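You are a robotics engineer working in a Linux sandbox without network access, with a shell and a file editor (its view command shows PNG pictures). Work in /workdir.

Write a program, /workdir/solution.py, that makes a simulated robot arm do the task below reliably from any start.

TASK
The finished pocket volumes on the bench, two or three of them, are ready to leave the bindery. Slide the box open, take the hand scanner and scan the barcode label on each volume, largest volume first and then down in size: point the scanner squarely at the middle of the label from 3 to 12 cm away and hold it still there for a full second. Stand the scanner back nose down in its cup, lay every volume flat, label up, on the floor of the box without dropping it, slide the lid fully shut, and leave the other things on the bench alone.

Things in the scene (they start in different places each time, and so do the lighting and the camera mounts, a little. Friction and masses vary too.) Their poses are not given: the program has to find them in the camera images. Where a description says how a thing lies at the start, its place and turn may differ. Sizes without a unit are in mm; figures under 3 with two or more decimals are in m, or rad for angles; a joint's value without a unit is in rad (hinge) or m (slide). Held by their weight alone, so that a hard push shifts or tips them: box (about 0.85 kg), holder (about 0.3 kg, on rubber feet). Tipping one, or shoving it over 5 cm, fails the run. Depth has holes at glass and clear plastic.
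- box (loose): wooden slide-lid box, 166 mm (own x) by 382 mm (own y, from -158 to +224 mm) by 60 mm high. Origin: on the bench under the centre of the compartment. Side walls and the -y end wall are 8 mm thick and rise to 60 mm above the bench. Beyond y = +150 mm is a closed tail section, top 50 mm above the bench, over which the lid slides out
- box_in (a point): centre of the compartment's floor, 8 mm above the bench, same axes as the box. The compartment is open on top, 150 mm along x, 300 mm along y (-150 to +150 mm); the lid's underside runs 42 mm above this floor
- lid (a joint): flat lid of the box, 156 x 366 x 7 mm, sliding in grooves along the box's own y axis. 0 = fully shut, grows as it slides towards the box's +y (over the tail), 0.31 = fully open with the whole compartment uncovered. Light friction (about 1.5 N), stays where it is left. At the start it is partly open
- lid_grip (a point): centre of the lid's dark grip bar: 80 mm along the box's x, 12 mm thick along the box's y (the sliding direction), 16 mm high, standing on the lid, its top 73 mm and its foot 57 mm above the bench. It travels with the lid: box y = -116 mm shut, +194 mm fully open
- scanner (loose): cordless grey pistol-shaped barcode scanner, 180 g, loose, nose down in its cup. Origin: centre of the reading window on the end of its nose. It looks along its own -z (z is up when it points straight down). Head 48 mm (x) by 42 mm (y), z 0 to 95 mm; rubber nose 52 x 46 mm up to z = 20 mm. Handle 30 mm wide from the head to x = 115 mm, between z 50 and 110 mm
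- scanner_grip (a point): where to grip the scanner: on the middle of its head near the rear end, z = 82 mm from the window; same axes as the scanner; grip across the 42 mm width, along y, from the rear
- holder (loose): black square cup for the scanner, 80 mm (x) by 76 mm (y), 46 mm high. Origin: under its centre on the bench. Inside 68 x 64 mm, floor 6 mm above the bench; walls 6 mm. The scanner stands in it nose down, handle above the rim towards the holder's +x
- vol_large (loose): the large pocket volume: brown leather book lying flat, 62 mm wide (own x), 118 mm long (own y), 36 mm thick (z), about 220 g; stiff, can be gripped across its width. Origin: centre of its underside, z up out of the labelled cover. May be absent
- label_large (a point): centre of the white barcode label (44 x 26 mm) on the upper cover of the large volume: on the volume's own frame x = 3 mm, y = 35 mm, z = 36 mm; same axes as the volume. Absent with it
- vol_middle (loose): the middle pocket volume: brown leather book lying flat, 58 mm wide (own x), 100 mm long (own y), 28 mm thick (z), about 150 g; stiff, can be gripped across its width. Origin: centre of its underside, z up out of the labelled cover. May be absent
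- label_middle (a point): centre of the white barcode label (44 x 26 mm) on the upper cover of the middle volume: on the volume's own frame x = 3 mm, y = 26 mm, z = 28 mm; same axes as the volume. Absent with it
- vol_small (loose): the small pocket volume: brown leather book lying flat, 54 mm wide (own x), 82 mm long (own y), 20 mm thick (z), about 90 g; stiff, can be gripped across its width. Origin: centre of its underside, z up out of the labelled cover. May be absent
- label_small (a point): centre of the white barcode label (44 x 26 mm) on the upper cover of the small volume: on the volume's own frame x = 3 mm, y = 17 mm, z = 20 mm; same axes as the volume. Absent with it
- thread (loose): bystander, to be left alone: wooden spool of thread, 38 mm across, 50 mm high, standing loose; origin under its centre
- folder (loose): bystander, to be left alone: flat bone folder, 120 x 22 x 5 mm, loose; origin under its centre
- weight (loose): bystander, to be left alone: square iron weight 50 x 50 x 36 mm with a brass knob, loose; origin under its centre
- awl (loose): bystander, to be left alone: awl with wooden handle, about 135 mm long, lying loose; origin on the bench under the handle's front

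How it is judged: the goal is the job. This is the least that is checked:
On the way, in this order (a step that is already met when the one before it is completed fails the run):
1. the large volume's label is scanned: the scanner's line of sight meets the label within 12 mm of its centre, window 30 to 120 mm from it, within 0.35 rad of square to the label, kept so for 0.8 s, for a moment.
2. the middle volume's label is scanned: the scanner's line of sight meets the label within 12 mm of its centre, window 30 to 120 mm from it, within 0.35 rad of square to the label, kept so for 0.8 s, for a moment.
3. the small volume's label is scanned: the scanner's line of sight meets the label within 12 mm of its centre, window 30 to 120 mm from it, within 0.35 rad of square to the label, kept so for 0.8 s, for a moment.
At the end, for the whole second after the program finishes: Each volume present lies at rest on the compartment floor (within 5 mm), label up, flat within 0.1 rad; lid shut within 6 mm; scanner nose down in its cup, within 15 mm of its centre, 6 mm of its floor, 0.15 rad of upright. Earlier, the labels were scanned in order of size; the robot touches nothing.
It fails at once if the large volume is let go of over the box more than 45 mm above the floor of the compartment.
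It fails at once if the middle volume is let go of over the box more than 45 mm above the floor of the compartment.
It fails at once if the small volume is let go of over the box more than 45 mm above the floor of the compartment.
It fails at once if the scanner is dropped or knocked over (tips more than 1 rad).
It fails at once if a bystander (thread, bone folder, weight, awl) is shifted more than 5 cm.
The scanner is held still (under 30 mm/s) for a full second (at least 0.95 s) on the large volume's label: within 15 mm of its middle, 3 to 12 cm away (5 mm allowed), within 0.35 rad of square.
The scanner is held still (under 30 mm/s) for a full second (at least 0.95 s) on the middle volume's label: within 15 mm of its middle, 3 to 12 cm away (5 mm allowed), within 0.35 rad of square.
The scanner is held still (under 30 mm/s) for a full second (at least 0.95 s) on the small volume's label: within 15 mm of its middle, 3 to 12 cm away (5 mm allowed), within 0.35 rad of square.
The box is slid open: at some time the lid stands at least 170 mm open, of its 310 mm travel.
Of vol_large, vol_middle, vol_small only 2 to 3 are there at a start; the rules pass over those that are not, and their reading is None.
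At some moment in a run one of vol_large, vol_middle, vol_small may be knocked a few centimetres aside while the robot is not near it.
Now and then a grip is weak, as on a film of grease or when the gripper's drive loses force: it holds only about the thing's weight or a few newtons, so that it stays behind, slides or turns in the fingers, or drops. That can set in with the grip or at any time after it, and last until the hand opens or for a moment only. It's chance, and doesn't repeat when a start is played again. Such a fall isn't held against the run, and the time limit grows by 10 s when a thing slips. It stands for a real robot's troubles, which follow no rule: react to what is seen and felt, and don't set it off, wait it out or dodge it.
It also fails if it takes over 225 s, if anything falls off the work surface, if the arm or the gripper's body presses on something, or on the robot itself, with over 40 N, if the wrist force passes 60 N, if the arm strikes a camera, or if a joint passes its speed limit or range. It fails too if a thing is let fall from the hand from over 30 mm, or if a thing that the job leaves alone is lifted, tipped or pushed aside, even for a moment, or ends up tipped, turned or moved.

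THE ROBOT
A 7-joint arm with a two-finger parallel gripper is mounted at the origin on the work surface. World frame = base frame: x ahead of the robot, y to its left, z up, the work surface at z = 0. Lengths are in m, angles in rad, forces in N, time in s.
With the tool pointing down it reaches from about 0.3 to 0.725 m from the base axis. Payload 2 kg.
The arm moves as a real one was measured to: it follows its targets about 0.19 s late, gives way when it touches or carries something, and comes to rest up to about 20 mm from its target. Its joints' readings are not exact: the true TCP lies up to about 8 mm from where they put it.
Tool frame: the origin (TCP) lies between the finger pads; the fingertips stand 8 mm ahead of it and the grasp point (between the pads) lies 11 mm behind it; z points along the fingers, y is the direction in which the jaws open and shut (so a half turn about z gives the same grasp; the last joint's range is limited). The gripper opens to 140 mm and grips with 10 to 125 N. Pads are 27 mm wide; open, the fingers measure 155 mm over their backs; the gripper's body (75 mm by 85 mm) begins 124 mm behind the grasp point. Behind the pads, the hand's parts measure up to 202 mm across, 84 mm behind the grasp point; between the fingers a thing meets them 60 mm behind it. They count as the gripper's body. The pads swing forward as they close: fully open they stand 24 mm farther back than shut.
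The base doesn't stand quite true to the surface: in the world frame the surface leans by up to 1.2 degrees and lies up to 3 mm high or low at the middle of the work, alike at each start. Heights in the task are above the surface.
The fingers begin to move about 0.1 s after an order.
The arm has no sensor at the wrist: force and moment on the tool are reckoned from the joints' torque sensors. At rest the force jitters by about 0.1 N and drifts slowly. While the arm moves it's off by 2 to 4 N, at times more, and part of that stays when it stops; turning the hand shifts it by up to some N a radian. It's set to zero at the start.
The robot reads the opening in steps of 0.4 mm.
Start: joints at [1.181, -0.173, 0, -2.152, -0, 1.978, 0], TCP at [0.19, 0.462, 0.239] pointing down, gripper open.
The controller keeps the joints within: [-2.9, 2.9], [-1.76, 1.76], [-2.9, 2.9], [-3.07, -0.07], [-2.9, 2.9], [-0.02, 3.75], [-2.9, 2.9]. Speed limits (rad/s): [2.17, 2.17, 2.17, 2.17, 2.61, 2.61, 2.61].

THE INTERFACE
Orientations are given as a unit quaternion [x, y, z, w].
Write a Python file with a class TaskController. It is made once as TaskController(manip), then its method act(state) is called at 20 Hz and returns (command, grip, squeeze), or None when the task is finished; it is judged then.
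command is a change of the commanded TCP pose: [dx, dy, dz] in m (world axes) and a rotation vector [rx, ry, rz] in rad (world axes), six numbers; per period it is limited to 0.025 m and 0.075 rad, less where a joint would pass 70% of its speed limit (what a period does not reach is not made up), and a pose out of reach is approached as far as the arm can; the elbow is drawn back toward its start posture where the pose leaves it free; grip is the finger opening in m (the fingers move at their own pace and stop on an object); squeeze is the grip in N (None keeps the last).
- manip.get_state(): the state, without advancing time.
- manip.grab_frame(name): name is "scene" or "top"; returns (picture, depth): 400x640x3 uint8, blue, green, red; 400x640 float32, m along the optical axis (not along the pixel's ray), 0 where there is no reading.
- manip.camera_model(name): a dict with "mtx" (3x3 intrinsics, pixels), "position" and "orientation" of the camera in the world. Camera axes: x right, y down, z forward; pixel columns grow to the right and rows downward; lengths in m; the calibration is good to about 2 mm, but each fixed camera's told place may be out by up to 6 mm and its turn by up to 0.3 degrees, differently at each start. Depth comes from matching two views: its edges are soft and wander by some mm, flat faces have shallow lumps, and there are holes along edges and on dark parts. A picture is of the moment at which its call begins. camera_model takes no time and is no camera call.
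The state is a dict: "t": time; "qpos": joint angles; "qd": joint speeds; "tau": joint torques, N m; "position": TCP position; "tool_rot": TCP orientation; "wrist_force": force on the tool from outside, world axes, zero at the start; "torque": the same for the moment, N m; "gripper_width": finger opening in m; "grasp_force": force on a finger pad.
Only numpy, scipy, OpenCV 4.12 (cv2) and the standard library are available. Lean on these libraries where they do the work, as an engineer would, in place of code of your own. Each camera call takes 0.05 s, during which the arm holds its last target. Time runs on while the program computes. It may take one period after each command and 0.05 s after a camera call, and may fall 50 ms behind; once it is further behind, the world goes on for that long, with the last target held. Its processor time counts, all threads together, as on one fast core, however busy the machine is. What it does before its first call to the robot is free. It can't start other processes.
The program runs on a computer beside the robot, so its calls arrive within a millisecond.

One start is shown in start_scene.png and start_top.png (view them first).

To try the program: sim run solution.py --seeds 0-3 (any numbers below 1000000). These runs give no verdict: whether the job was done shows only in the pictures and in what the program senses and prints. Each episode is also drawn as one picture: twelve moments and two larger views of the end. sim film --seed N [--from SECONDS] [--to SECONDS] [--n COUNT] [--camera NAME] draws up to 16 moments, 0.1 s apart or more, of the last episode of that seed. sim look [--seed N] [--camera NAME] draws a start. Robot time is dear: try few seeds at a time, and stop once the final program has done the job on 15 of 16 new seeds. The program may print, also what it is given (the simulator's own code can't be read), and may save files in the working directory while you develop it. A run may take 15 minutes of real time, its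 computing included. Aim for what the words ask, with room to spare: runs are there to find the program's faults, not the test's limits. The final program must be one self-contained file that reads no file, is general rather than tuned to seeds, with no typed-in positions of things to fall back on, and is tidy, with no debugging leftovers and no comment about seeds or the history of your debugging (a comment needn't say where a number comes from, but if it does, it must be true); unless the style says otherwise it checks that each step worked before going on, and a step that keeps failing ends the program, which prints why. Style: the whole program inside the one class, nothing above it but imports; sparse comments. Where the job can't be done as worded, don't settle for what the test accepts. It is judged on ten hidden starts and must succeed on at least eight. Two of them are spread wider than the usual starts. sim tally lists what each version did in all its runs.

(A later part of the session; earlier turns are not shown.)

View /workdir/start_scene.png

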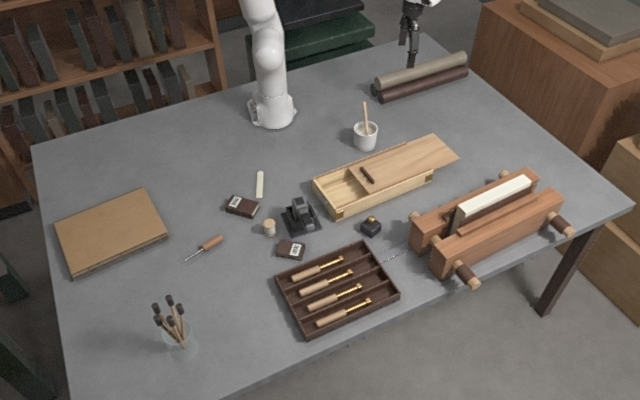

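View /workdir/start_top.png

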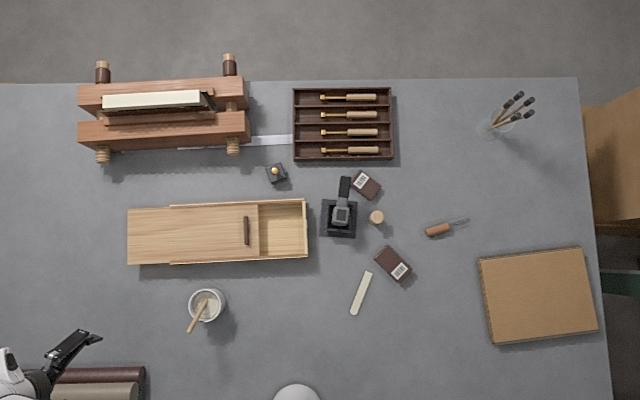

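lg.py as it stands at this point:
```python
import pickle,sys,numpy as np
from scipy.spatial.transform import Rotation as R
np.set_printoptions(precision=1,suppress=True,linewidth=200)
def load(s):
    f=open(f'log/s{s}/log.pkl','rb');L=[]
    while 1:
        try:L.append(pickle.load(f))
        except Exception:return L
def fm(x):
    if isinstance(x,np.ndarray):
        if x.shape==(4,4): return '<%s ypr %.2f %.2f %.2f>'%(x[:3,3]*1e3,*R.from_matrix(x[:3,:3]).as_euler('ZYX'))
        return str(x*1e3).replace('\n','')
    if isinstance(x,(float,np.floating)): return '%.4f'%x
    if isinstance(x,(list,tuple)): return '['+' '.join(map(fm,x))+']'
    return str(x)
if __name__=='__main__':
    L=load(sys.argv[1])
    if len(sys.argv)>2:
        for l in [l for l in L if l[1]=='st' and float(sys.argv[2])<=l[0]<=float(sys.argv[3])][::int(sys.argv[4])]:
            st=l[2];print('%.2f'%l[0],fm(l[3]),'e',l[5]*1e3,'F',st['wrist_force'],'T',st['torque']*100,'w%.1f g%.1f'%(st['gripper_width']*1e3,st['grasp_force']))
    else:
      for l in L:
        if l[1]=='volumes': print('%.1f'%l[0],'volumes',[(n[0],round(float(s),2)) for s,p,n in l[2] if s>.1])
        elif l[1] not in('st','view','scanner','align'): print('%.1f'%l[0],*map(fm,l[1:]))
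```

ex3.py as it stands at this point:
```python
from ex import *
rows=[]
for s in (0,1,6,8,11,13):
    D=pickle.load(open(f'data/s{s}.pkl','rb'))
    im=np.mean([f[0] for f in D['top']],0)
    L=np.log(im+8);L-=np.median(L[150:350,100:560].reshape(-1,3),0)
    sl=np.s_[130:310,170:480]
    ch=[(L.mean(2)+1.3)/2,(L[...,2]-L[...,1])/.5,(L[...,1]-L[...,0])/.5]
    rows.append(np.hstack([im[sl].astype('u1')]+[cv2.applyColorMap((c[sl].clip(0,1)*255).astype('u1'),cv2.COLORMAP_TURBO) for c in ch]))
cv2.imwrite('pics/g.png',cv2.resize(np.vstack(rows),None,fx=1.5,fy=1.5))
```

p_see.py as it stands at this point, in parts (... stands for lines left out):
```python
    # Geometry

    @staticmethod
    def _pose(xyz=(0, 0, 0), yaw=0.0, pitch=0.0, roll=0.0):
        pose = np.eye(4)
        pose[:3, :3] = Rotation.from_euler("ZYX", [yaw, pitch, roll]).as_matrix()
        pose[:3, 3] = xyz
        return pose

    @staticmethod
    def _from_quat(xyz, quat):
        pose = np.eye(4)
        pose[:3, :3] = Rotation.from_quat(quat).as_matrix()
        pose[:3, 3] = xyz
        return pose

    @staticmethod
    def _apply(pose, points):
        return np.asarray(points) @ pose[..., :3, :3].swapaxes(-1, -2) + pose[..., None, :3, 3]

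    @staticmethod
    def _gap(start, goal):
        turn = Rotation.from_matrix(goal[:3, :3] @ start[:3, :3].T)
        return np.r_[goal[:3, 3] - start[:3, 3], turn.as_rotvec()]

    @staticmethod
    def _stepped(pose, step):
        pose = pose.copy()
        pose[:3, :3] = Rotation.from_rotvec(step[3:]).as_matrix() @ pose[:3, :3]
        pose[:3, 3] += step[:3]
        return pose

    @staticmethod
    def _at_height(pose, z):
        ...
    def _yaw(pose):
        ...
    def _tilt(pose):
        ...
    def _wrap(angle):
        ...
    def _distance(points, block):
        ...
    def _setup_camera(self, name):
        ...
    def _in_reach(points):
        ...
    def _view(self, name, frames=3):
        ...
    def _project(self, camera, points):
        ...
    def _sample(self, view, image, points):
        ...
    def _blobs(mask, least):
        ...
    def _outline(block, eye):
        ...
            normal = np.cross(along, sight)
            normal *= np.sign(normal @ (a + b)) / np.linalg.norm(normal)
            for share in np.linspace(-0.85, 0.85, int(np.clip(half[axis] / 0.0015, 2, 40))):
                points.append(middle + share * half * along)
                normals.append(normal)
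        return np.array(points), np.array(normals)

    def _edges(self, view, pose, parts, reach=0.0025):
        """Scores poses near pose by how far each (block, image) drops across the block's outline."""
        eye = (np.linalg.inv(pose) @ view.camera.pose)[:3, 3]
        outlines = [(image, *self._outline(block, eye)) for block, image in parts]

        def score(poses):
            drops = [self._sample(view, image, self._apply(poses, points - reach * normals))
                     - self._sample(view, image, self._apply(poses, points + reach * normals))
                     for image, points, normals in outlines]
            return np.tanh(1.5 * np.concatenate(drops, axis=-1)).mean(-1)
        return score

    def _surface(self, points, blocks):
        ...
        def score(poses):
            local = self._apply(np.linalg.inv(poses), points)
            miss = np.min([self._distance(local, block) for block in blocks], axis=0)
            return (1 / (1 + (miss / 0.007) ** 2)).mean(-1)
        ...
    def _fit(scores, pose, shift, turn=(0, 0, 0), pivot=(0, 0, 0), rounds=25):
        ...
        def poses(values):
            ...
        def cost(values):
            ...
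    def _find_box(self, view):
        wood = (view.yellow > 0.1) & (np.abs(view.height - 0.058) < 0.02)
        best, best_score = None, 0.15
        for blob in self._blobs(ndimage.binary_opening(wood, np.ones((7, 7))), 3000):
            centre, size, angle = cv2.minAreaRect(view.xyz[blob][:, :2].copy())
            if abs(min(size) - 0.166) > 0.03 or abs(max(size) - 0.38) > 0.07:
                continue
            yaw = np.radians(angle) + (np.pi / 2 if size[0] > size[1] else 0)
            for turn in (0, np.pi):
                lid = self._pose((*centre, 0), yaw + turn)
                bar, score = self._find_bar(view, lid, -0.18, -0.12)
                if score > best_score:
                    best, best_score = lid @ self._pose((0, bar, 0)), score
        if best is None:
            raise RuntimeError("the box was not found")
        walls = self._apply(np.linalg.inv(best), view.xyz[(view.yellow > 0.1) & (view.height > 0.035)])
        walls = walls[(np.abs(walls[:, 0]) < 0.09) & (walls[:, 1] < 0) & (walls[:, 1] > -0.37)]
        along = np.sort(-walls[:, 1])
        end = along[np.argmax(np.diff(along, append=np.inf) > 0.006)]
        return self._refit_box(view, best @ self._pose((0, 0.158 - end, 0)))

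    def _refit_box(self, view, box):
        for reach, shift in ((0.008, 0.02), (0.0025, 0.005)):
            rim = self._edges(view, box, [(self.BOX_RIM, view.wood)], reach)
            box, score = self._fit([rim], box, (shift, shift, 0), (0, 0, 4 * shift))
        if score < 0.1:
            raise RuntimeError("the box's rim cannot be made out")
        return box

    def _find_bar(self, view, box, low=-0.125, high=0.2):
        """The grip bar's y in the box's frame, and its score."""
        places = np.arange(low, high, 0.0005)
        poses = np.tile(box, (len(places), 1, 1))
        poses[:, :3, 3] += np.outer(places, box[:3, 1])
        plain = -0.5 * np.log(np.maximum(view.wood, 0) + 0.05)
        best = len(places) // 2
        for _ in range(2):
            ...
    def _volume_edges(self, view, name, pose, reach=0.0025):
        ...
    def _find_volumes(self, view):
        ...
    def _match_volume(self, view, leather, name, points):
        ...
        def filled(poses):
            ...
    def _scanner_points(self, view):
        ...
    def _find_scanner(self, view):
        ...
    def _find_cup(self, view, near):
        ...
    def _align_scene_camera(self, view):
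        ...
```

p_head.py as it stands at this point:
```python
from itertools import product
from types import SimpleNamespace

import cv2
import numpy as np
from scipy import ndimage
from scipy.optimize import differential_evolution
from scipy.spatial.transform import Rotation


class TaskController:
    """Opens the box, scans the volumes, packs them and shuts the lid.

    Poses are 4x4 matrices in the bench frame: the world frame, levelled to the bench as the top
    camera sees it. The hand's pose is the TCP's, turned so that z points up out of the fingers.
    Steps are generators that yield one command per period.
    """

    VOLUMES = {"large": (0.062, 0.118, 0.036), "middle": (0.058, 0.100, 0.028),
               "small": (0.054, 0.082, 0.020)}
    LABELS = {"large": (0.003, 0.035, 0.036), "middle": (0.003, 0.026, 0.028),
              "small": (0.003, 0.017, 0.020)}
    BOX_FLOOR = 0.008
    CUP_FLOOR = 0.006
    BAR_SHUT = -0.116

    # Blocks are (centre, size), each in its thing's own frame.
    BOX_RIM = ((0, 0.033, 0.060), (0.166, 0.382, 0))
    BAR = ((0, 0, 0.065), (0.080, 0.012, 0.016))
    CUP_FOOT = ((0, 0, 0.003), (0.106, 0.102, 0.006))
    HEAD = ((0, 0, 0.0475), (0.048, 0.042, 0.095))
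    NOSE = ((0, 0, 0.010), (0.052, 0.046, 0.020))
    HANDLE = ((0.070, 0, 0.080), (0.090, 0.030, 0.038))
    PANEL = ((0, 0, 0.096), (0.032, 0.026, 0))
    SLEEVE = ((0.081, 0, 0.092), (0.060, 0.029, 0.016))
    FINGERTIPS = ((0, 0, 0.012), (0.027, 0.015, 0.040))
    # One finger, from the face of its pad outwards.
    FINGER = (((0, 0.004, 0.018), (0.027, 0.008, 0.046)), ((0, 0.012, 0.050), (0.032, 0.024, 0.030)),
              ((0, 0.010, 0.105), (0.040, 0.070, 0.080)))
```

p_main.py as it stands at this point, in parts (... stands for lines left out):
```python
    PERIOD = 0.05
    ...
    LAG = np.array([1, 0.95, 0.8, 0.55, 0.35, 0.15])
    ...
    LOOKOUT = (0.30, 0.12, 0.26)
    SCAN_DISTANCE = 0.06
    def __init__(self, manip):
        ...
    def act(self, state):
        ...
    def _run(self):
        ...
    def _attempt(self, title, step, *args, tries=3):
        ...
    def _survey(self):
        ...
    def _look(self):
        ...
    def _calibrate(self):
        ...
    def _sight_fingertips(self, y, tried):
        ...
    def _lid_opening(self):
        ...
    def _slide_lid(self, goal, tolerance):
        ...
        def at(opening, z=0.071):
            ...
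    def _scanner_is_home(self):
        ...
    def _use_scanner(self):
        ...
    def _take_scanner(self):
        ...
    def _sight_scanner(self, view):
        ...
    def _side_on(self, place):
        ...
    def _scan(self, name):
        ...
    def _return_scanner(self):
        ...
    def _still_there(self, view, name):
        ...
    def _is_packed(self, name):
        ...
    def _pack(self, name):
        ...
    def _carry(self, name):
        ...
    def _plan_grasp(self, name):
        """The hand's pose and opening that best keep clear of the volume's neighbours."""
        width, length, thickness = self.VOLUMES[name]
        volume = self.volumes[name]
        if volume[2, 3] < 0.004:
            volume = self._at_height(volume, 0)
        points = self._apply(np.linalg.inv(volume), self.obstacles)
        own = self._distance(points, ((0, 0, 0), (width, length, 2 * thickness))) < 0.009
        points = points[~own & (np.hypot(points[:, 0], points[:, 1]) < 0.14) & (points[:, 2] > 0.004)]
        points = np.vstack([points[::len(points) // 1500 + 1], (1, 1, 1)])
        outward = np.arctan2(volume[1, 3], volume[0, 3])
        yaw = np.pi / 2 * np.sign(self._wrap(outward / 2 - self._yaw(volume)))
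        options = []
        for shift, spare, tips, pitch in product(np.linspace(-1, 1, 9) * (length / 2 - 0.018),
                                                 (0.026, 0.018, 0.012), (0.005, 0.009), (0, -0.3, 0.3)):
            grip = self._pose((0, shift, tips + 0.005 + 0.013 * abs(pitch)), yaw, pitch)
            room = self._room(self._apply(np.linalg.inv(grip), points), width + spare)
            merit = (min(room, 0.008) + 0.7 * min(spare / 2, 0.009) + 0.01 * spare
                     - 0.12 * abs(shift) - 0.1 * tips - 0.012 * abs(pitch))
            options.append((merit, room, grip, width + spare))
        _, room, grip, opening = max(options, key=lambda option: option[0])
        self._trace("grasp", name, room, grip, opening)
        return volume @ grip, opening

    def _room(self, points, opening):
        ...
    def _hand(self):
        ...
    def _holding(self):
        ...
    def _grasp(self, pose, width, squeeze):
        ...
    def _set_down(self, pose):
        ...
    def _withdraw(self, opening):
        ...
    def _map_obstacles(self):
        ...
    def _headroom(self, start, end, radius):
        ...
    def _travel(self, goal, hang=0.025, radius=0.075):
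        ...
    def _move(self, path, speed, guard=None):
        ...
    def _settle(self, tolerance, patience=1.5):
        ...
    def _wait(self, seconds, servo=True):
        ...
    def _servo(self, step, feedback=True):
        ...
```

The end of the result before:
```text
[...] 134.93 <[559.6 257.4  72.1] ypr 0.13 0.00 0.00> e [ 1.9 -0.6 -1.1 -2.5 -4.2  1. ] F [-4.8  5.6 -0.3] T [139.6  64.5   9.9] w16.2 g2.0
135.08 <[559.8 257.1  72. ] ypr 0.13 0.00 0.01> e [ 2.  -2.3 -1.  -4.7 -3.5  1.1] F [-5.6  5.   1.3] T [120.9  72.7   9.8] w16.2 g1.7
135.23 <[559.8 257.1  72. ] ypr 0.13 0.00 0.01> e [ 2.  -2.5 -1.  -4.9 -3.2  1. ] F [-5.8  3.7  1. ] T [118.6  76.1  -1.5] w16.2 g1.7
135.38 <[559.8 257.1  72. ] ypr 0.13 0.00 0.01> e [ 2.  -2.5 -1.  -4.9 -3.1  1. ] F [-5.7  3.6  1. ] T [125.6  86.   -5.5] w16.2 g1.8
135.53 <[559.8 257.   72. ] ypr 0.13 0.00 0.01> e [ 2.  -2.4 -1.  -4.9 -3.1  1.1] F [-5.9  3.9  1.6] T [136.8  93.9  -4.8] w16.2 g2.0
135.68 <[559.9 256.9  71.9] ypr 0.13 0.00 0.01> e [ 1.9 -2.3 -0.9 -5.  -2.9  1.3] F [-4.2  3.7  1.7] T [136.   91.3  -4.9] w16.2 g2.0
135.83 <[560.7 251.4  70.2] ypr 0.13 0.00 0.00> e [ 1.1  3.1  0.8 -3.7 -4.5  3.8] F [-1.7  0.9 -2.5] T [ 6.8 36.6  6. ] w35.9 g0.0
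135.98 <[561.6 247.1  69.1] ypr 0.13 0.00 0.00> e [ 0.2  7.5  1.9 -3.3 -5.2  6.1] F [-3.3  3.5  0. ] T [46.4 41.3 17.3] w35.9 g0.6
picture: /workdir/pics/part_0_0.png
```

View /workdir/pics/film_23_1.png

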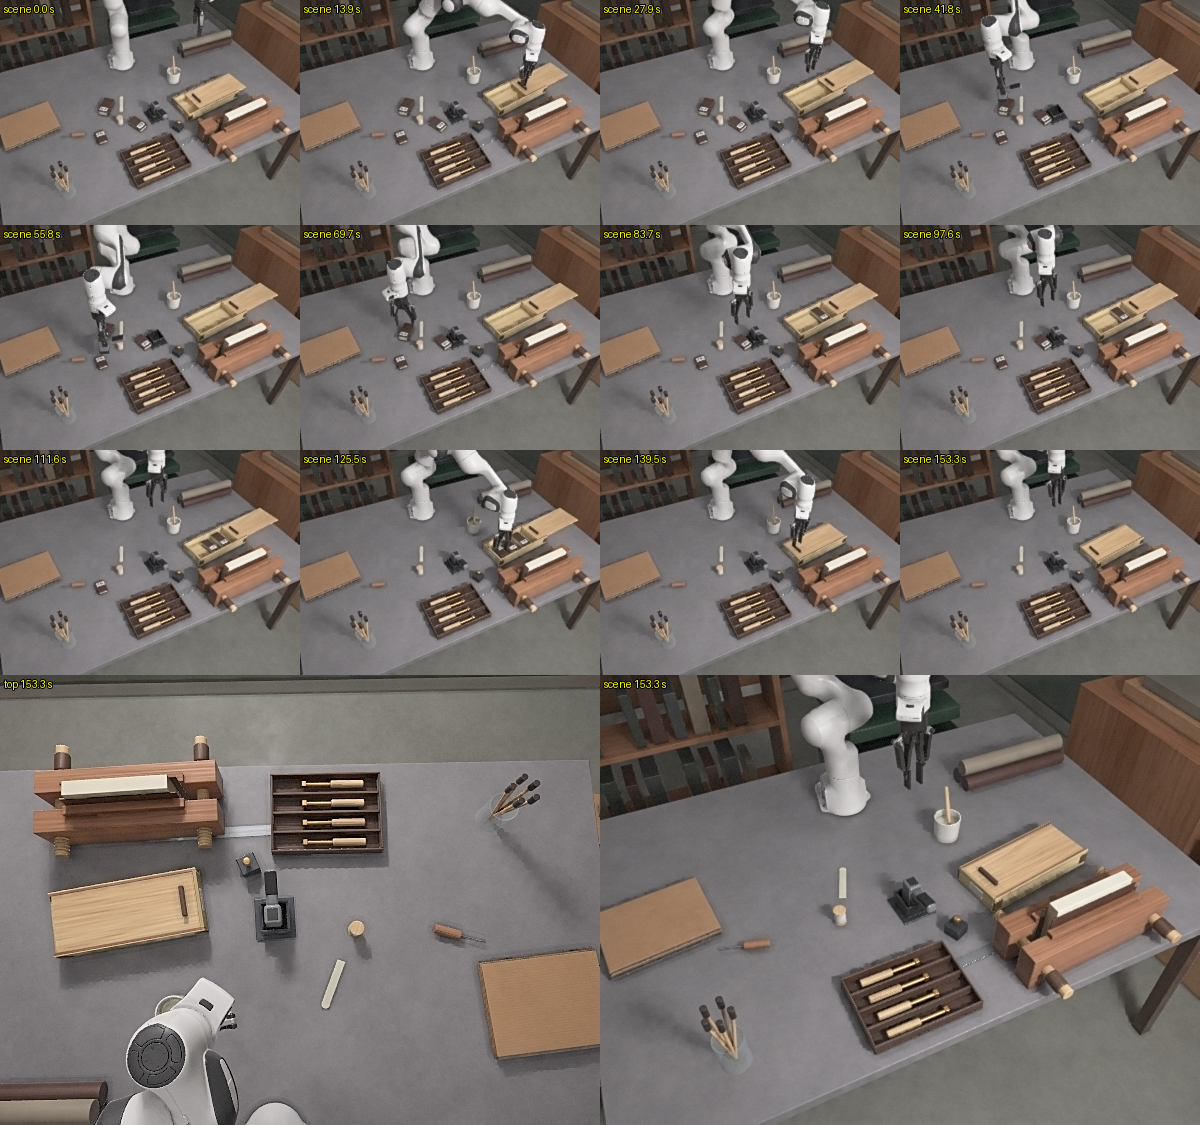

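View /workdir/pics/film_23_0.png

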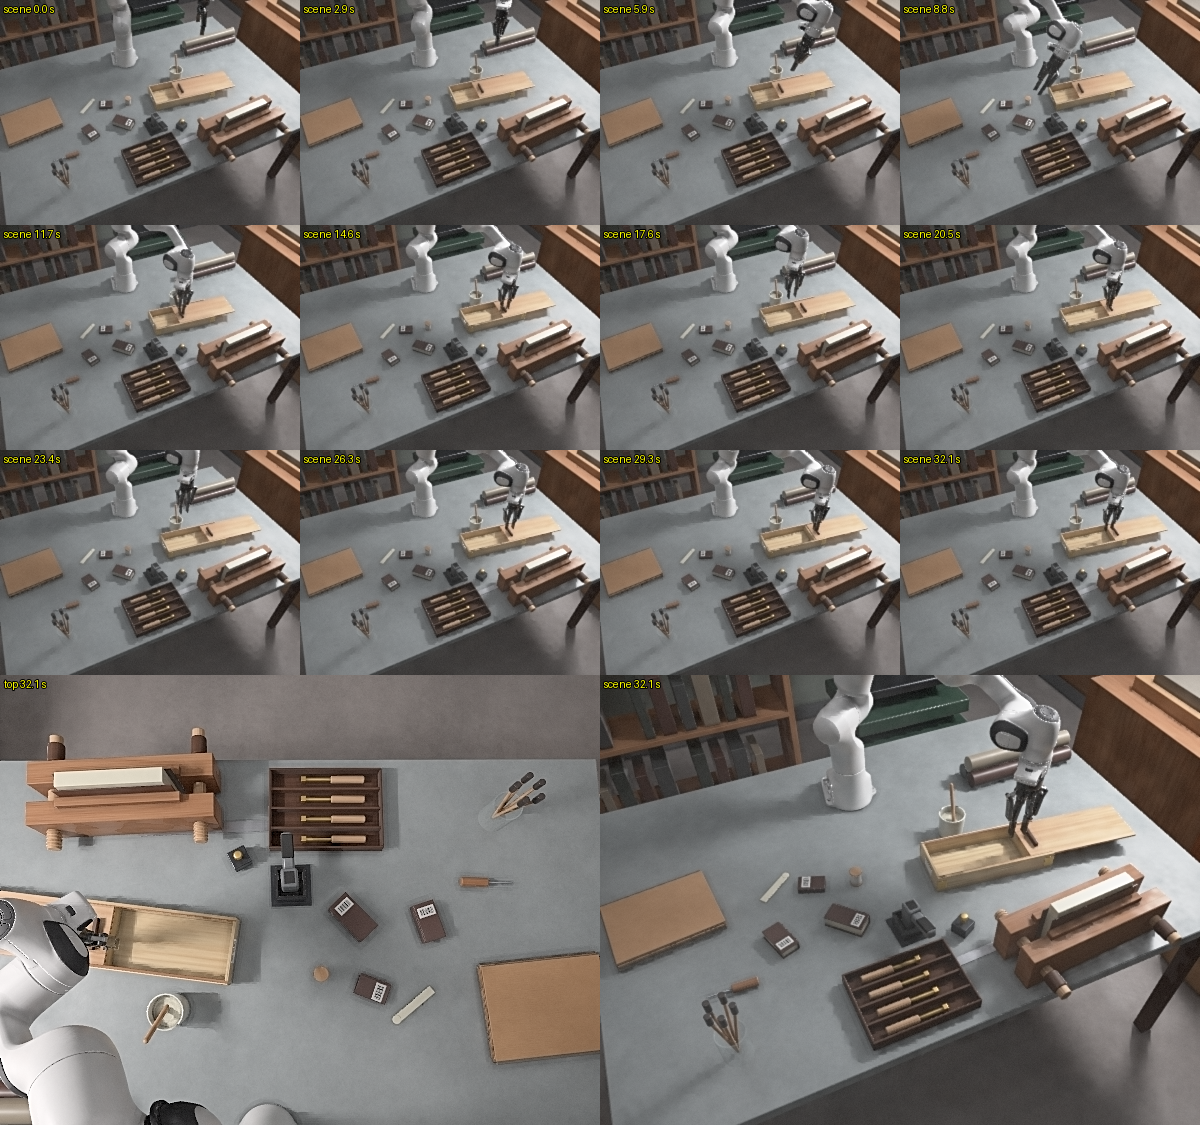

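```bash
cd /workdir; cat > rp.py <<'E'
import cv2,numpy as np,pickle
from lg import *
exec(open('p_head.py').read()+open('p_main.py').read()+open('p_see.py').read())
class Play:
    def grab_frame(s,n):
        a=np.load(f'log/s{s.seed}/f{s.n}.npz');s.n+=1;return a['i'],a['d'].astype('f4')/1e4
def ctl():
    c=TaskController(Play());c._trace=lambda *a:None;return c
def view(c,seed,name,t):
    l=min([l for l in load(seed) if l[1]=='view' and l[2]==name][1:],key=lambda l:abs(l[0]-t))
    c.manip.seed=seed;c.manip.n=l[3];r,k=np.mgrid[:400,:640]
    c.cameras[name]=SimpleNamespace(mtx=l[7],pose=l[5],grey=l[6],rays=(np.dstack([k,r,r*0+1])@np.linalg.inv(l[7]).T).astype('f4'))
    return c._view(name,l[4])
class M:
    def __init__(s,D): s.D=D;s.i=0
    def camera_model(s,n): return s.D[n+'_m']
    def grab_frame(s,n): s.i+=1; return s.D[n][s.i%4]
def start(s):
    c=ctl();c.manip=M(pickle.load(open(f'data/s{s}.pkl','rb')));c.state=c.manip.D['st'];list(c._survey());return c
def crop(c,v,p,items=(),n=80,k=5):
    q=np.round(c._project(v.camera,np.array([p]))[0]).astype(int)-n//2;q=np.clip(q,0,[640-n,400-n])
    im=cv2.resize(((v.colour[q[1]:q[1]+n,q[0]:q[0]+n]/1.7).clip(0,1)**.8*255).astype('u1'),None,fx=k,fy=k,interpolation=cv2.INTER_CUBIC)
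    for (pose,blocks),col in zip(items,[(0,255,0),(0,0,255),(255,0,0)]*3):
      for b in blocks:
        P,_=c._outline(b,(np.linalg.inv(pose)@v.camera.pose)[:3,3])
        for u in c._project(v.camera,c._apply(pose,P)): cv2.circle(im,tuple(np.round((u-q+.5)*k-.5).astype(int)),1,col,-1)
    return im
def sheet(ims,w,f='pics/g.png'):
    ims=ims+[ims[0]*0]*(-len(ims)%w);cv2.imwrite(f,np.vstack([np.hstack(ims[i:i+w]) for i in range(0,len(ims),w)]))
E
cat > t1.py <<'E'
from rp import *
ims=[];c=ctl()
for l in load(1):
    if l[1]=='lid' and l[0]>150 or l[1]=='lid' and l[0]<9:
        v=view(c,1,'top',l[0] if l[0]>9 else 0);b=l[2];ims.append(crop(c,v,c._apply(b,[(0,-.12,.06)])[0],[(b,[c.BOX_RIM]),(b@c._pose((0,l[3]-.116,0)),[c.BAR])]))
    if l[1]=='inhand':
        v=view(c,1,'scene',l[0]);p=l[2]@l[3];ims.append(crop(c,v,c._apply(p,[(.04,0,.04)])[0],[(p,[c.HEAD,c.NOSE,c.HANDLE])]))
    if l[1]=='tips':
        for n in('top','scene'):
            v=view(c,1,n,l[0]);ims.append(crop(c,v,l[3][:3,3],[(l[3],[c.FINGERTIPS])],40,10))
    if l[1]=='st': H=l[3];w=l[2]['gripper_width']
    if l[1]=='there' and l[0]>60:
        v=view(c,1,'scene',l[0]);ims.append(crop(c,v,H[:3,3]+[0,0,.03],[(H@c._pose((0,w/2,0)),c.FINGER),(H@c._pose((0,-w/2,0),np.pi),c.FINGER)]))
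v=view(c,1,'top',82);ims.append(crop(c,v,(.53,-.05,0)))
sheet(ims,4)
E
python3 t1.py
```

View /workdir/pics/g.png

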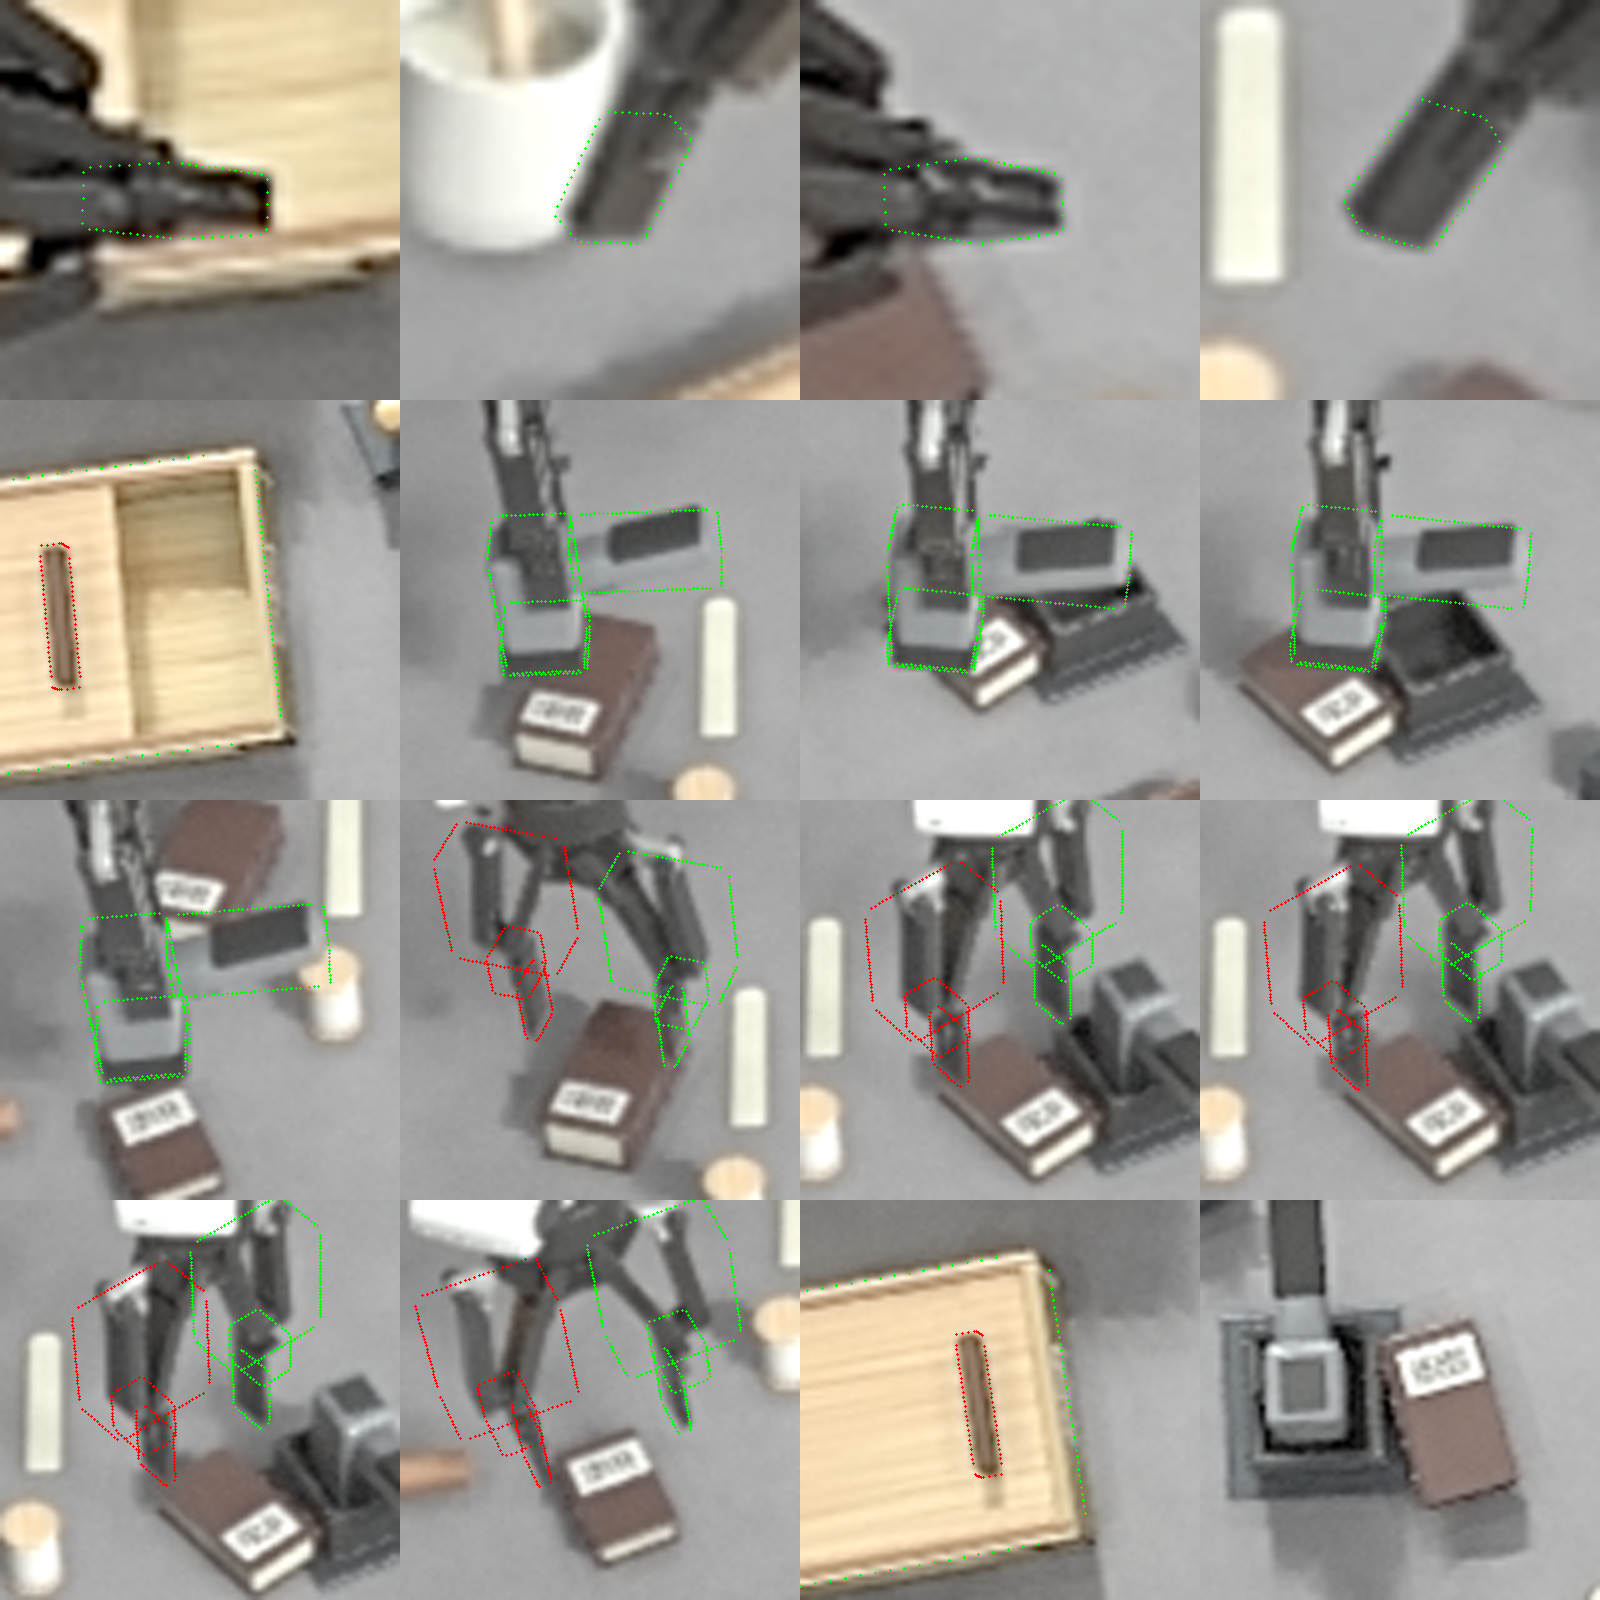

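```bash
cd /workdir; cat > ed.py <<'E'
import re
def sub(f,a,b):
    t=open(f).read();assert t.count(a)==1,(t.count(a),a);open(f,'w').write(t.replace(a,b))
def meth(f,name,new):
    t=open(f).read();m=re.search(r'(    @staticmethod\n)?    def %s\(.*?\n\n(?=    (def |@|# )|\Z)'%name,t,re.S);assert m,name
    open(f,'w').write(t[:m.start()]+(new.strip('\n')+'\n\n' if new else '')+t[m.end():])
E
python3 - <<'E'
from ed import *
meth('p_see.py','_distance','''
    @staticmethod
    def _distance(points, centre, size, slope=0.0):
        """Signed distance of points from a block."""
        away = points - centre
        away[..., 2] -= slope * away[..., 0]
        over = np.abs(away) - np.divide(size, 2)
        return np.linalg.norm(np.maximum(over, 0), axis=-1) + np.minimum(over.max(-1), 0)
''')
meth('p_see.py','_outline','''
    @staticmethod
    def _outline(eye, centre, size, slope=0.0):
        """Points on a block's silhouette as seen from eye, and their outward normals."""
        half = np.divide(size, 2)
        points, normals = [], []
        for axis, side_a, side_b in product(range(3), (-1, 1), (-1, 1)):
            along, a, b = np.roll(np.eye(3), -axis, axis=0) * [[1], [side_a], [side_b]]
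            sight = eye - centre - (a + b) * half
            if half[axis] == 0 or (sight @ a > 0) == (sight @ b > 0):
                continue
            normal = np.cross(along, sight)
            normal *= np.sign(normal @ (a + b)) / np.linalg.norm(normal)
            for share in np.linspace(-0.85, 0.85, int(np.clip(half[axis] / 0.0015, 2, 40))):
                point = (a + b + share * along) * half
                points.append(point + centre + (0, 0, slope * point[0]))
                normals.append(normal)
        return np.array(points), np.array(normals)
''')
sub('p_see.py','self._distance(local, block)','self._distance(local, *block)')
sub('p_see.py','parts, reach=0.0025):','parts, reach=0.0025, up_to_y=np.inf):')
sub('p_see.py','''        outlines = [(image, *self._outline(block, eye)) for block, image in parts]
''','''        outlines = []
        for block, image in parts:
            points, normals = self._outline(eye, *block)
            used = points[:, 1] < up_to_y
            outlines.append((image, points[used], normals[used]))
''')
meth('p_see.py','_refit_box','''
    def _refit_box(self, view, box):
        body = (self.BOX, 3 * np.minimum(view.yellow, 0.2))
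        for parts, reach, shift in (([body], 0.008, 0.025), ([body, (self.BOX_RIM, view.wood)], 0.003, 0.005)):
            edges = self._edges(view, box, parts, reach, up_to_y=0.15)
            box, score = self._fit([edges], box, (shift, shift, 0), (0, 0, 4 * shift))
        self._trace("box", score)
        if score < 0.1:
            raise RuntimeError("the box's outline cannot be made out")
        return box
''')
sub('p_head.py','    BOX_RIM','    BOX = ((0, 0.033, 0.030), (0.166, 0.382, 0.060))\n    BOX_RIM')
sub('p_head.py','(centre, size), each','(centre, size) or (centre, size, dz/dx), each')
sub('p_head.py','((0.081, 0, 0.092), (0.060, 0.029, 0.016))','((0.080, 0, 0.099), (0.060, 0.027, 0), 0.18)')
sub('p_head.py','((0.070, 0, 0.080), (0.090, 0.030, 0.038))','((0.070, 0, 0.080), (0.090, 0.030, 0.032), 0.18)')
sub('p_main.py','self._distance(points, ((0, 0, 0), (width, length, 2 * thickness)))','self._distance(points, (0, 0, 0), (width, length, 2 * thickness))')
sub('rp.py','c._outline(b,(np.linalg.inv(pose)@v.camera.pose)[:3,3])','c._outline((np.linalg.inv(pose)@v.camera.pose)[:3,3],*b)')
E
cat > t2.py <<'E'
from rp import *
c=ctl();ims=[]
for s in(0,1):
  b=None
  for l in load(s):
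    if l[1]=='lid':
        v=view(c,s,'top',l[0] if l[0]>9 else 0);b=c._refit_box(v,l[2] if b is None else b);print(s,round(l[0]),fm(b),fm(c._find_bar(v,b)[0]+.116))
    if l[1]=='inhand':
        v=view(c,s,'scene',l[0]);p=l[2]@l[3]
        for blk in (c.SLEEVE,((0,-.023,.01),(.052,0,.02))):
            q,sc=c._fit([c._edges(v,p,[(blk,v.dark)])],p,(.01,0,.01),(0,.3,0),blk[0]);m=np.linalg.inv(p)@q;print('   ',(c._apply(m,[blk[0]]))*1e3,round(m[2,0],2),round(sc,2))
        P=c._apply(np.linalg.inv(p),v.xyz.reshape(-1,3));k=(abs(P[:,1])<.03)&(P[:,0]>-.04)&(P[:,0]<.13)&(P[:,2]>0)&(P[:,2]<.12)&~((abs(P[:,0]-.008)<.025)&(P[:,2]>.05))
        q,sc=c._fit([c._surface(v.xyz.reshape(-1,3)[k],[c.HEAD,c.NOSE,c.HANDLE])],p,(.02,0,.03),(0,1,0),(0,0,.08));print('  depth',k.sum(),fm(np.linalg.inv(p)@q),sc)
for s in range(16):
    c=start(s);ims.append(crop(c,c.top,c._apply(c.box,[(0,-.12,.06)])[0],[(c.box,[c.BOX_RIM]),(c.box,[c.BOX])]));print(s,fm(np.linalg.inv(c.cup)@c.scanner))
sheet(ims,4)
E
python3 t2.py
```

View /workdir/pics/g.png

```text
0 8 <[457.4 164.3   0. ] ypr -0.13 0.00 0.00> 0.1450
0 16 <[461.6 193.9   0. ] ypr -0.10 0.00 0.00> 0.2595
0 16 <[464.5 223.7   0. ] ypr -0.09 0.00 0.00> 0.2295
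0 24 <[467.5 241.8   0. ] ypr -0.12 0.00 0.00> 0.2520
0 24 <[467.4 241.7   0. ] ypr -0.12 0.00 0.00> 0.2520
1 8 <[553.  295.7   0. ] ypr 0.10 0.00 0.00> 0.0745
1 18 <[550.3 325.3   0. ] ypr 0.13 0.00 0.00> 0.2690
1 18 <[546.6 353.9   0. ] ypr 0.13 0.00 0.00> 0.2400
1 26 <[544.9 372.5   0. ] ypr 0.13 0.00 0.00> 0.2635
1 26 <[544.8 372.4   0. ] ypr 0.13 0.00 0.00> 0.2635
1 35 <[544.9 372.9   0. ] ypr 0.13 0.00 0.00> 0.2985
    [[76.  -0.  95.5]] 0.11 0.44
    [[ -0.5 -23.    9.6]] 0.01 0.34
  depth 358 <[  2.8  -0.  -17.7] ypr 0.00 -0.18 -0.00> 0.7779005608574865
    [[77.8 -0.  96.4]] 0.17 0.4
    [[  1.1 -23.   10.8]] -0.01 0.47
  depth 412 <[-0.7  0.   5.3] ypr -0.00 0.06 0.00> 0.8072668969296195
    [[77.6  0.  95.8]] 0.13 0.42
    [[ -0.5 -23.   10.5]] -0.0 0.29
  depth 393 <[-8.5  0.   6. ] ypr 0.00 0.14 -0.00> 0.7831483278169371
    [[77.3 -0.  92.2]] 0.19 0.4
    [[  0.6 -23.    8.5]] 0.0 0.41
  depth 478 <[ 8.8 -0.  -8.8] ypr -0.00 -0.17 -0.00> 0.8090554787834894
1 127 <[545. 373.   0.] ypr 0.13 0.00 0.00> 0.2985
1 138 <[543.7 369.    0. ] ypr 0.13 0.00 0.00> 0.0010
1 138 <[543.7 369.    0. ] ypr 0.13 0.00 0.00> 0.0010
1 145 <[547.7 356.8   0. ] ypr 0.14 0.00 0.00> 0.0005
1 145 <[547.7 356.8   0. ] ypr 0.14 0.00 0.00> 0.0005
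1 152 <[552.  343.6   0. ] ypr 0.16 0.00 0.00> 0.0010
0 <[2.3 3.1 6. ] ypr -0.01 0.00 0.00>
1 <[-1.4  1.6  6. ] ypr -0.01 0.00 0.00>
2 <[-0.3  1.6  6. ] ypr -0.03 0.00 0.00>
3 <[-3.4  1.   6. ] ypr -0.01 0.00 0.00>
4 <[-0.3  4.1  6. ] ypr -0.02 0.00 0.00>
5 <[1.6 2.2 6. ] ypr -0.04 0.00 0.00>
6 <[-3.  -2.5  6. ] ypr -0.06 0.00 0.00>
7 <[-0.3 -0.5  6. ] ypr -0.03 0.00 0.00>
8 <[-1.4 -1.4  6. ] ypr -0.05 0.00 0.00>
9 <[-1.2  0.6  6. ] ypr -0.04 0.00 0.00>
10 <[2.7 3.1 6. ] ypr -0.01 0.00 0.00>
11 <[-0.8  0.9  6. ] ypr 0.03 0.00 0.00>
12 <[ 2.9 -2.6  6. ] ypr -0.08 0.00 0.00>
13 <[-2.5 -1.7  6. ] ypr -0.00 0.00 0.00>
14 <[-0.4  2.8  6. ] ypr -0.02 0.00 0.00>
15 <[1.1 2.3 6. ] ypr 0.00 0.00 0.00>
```

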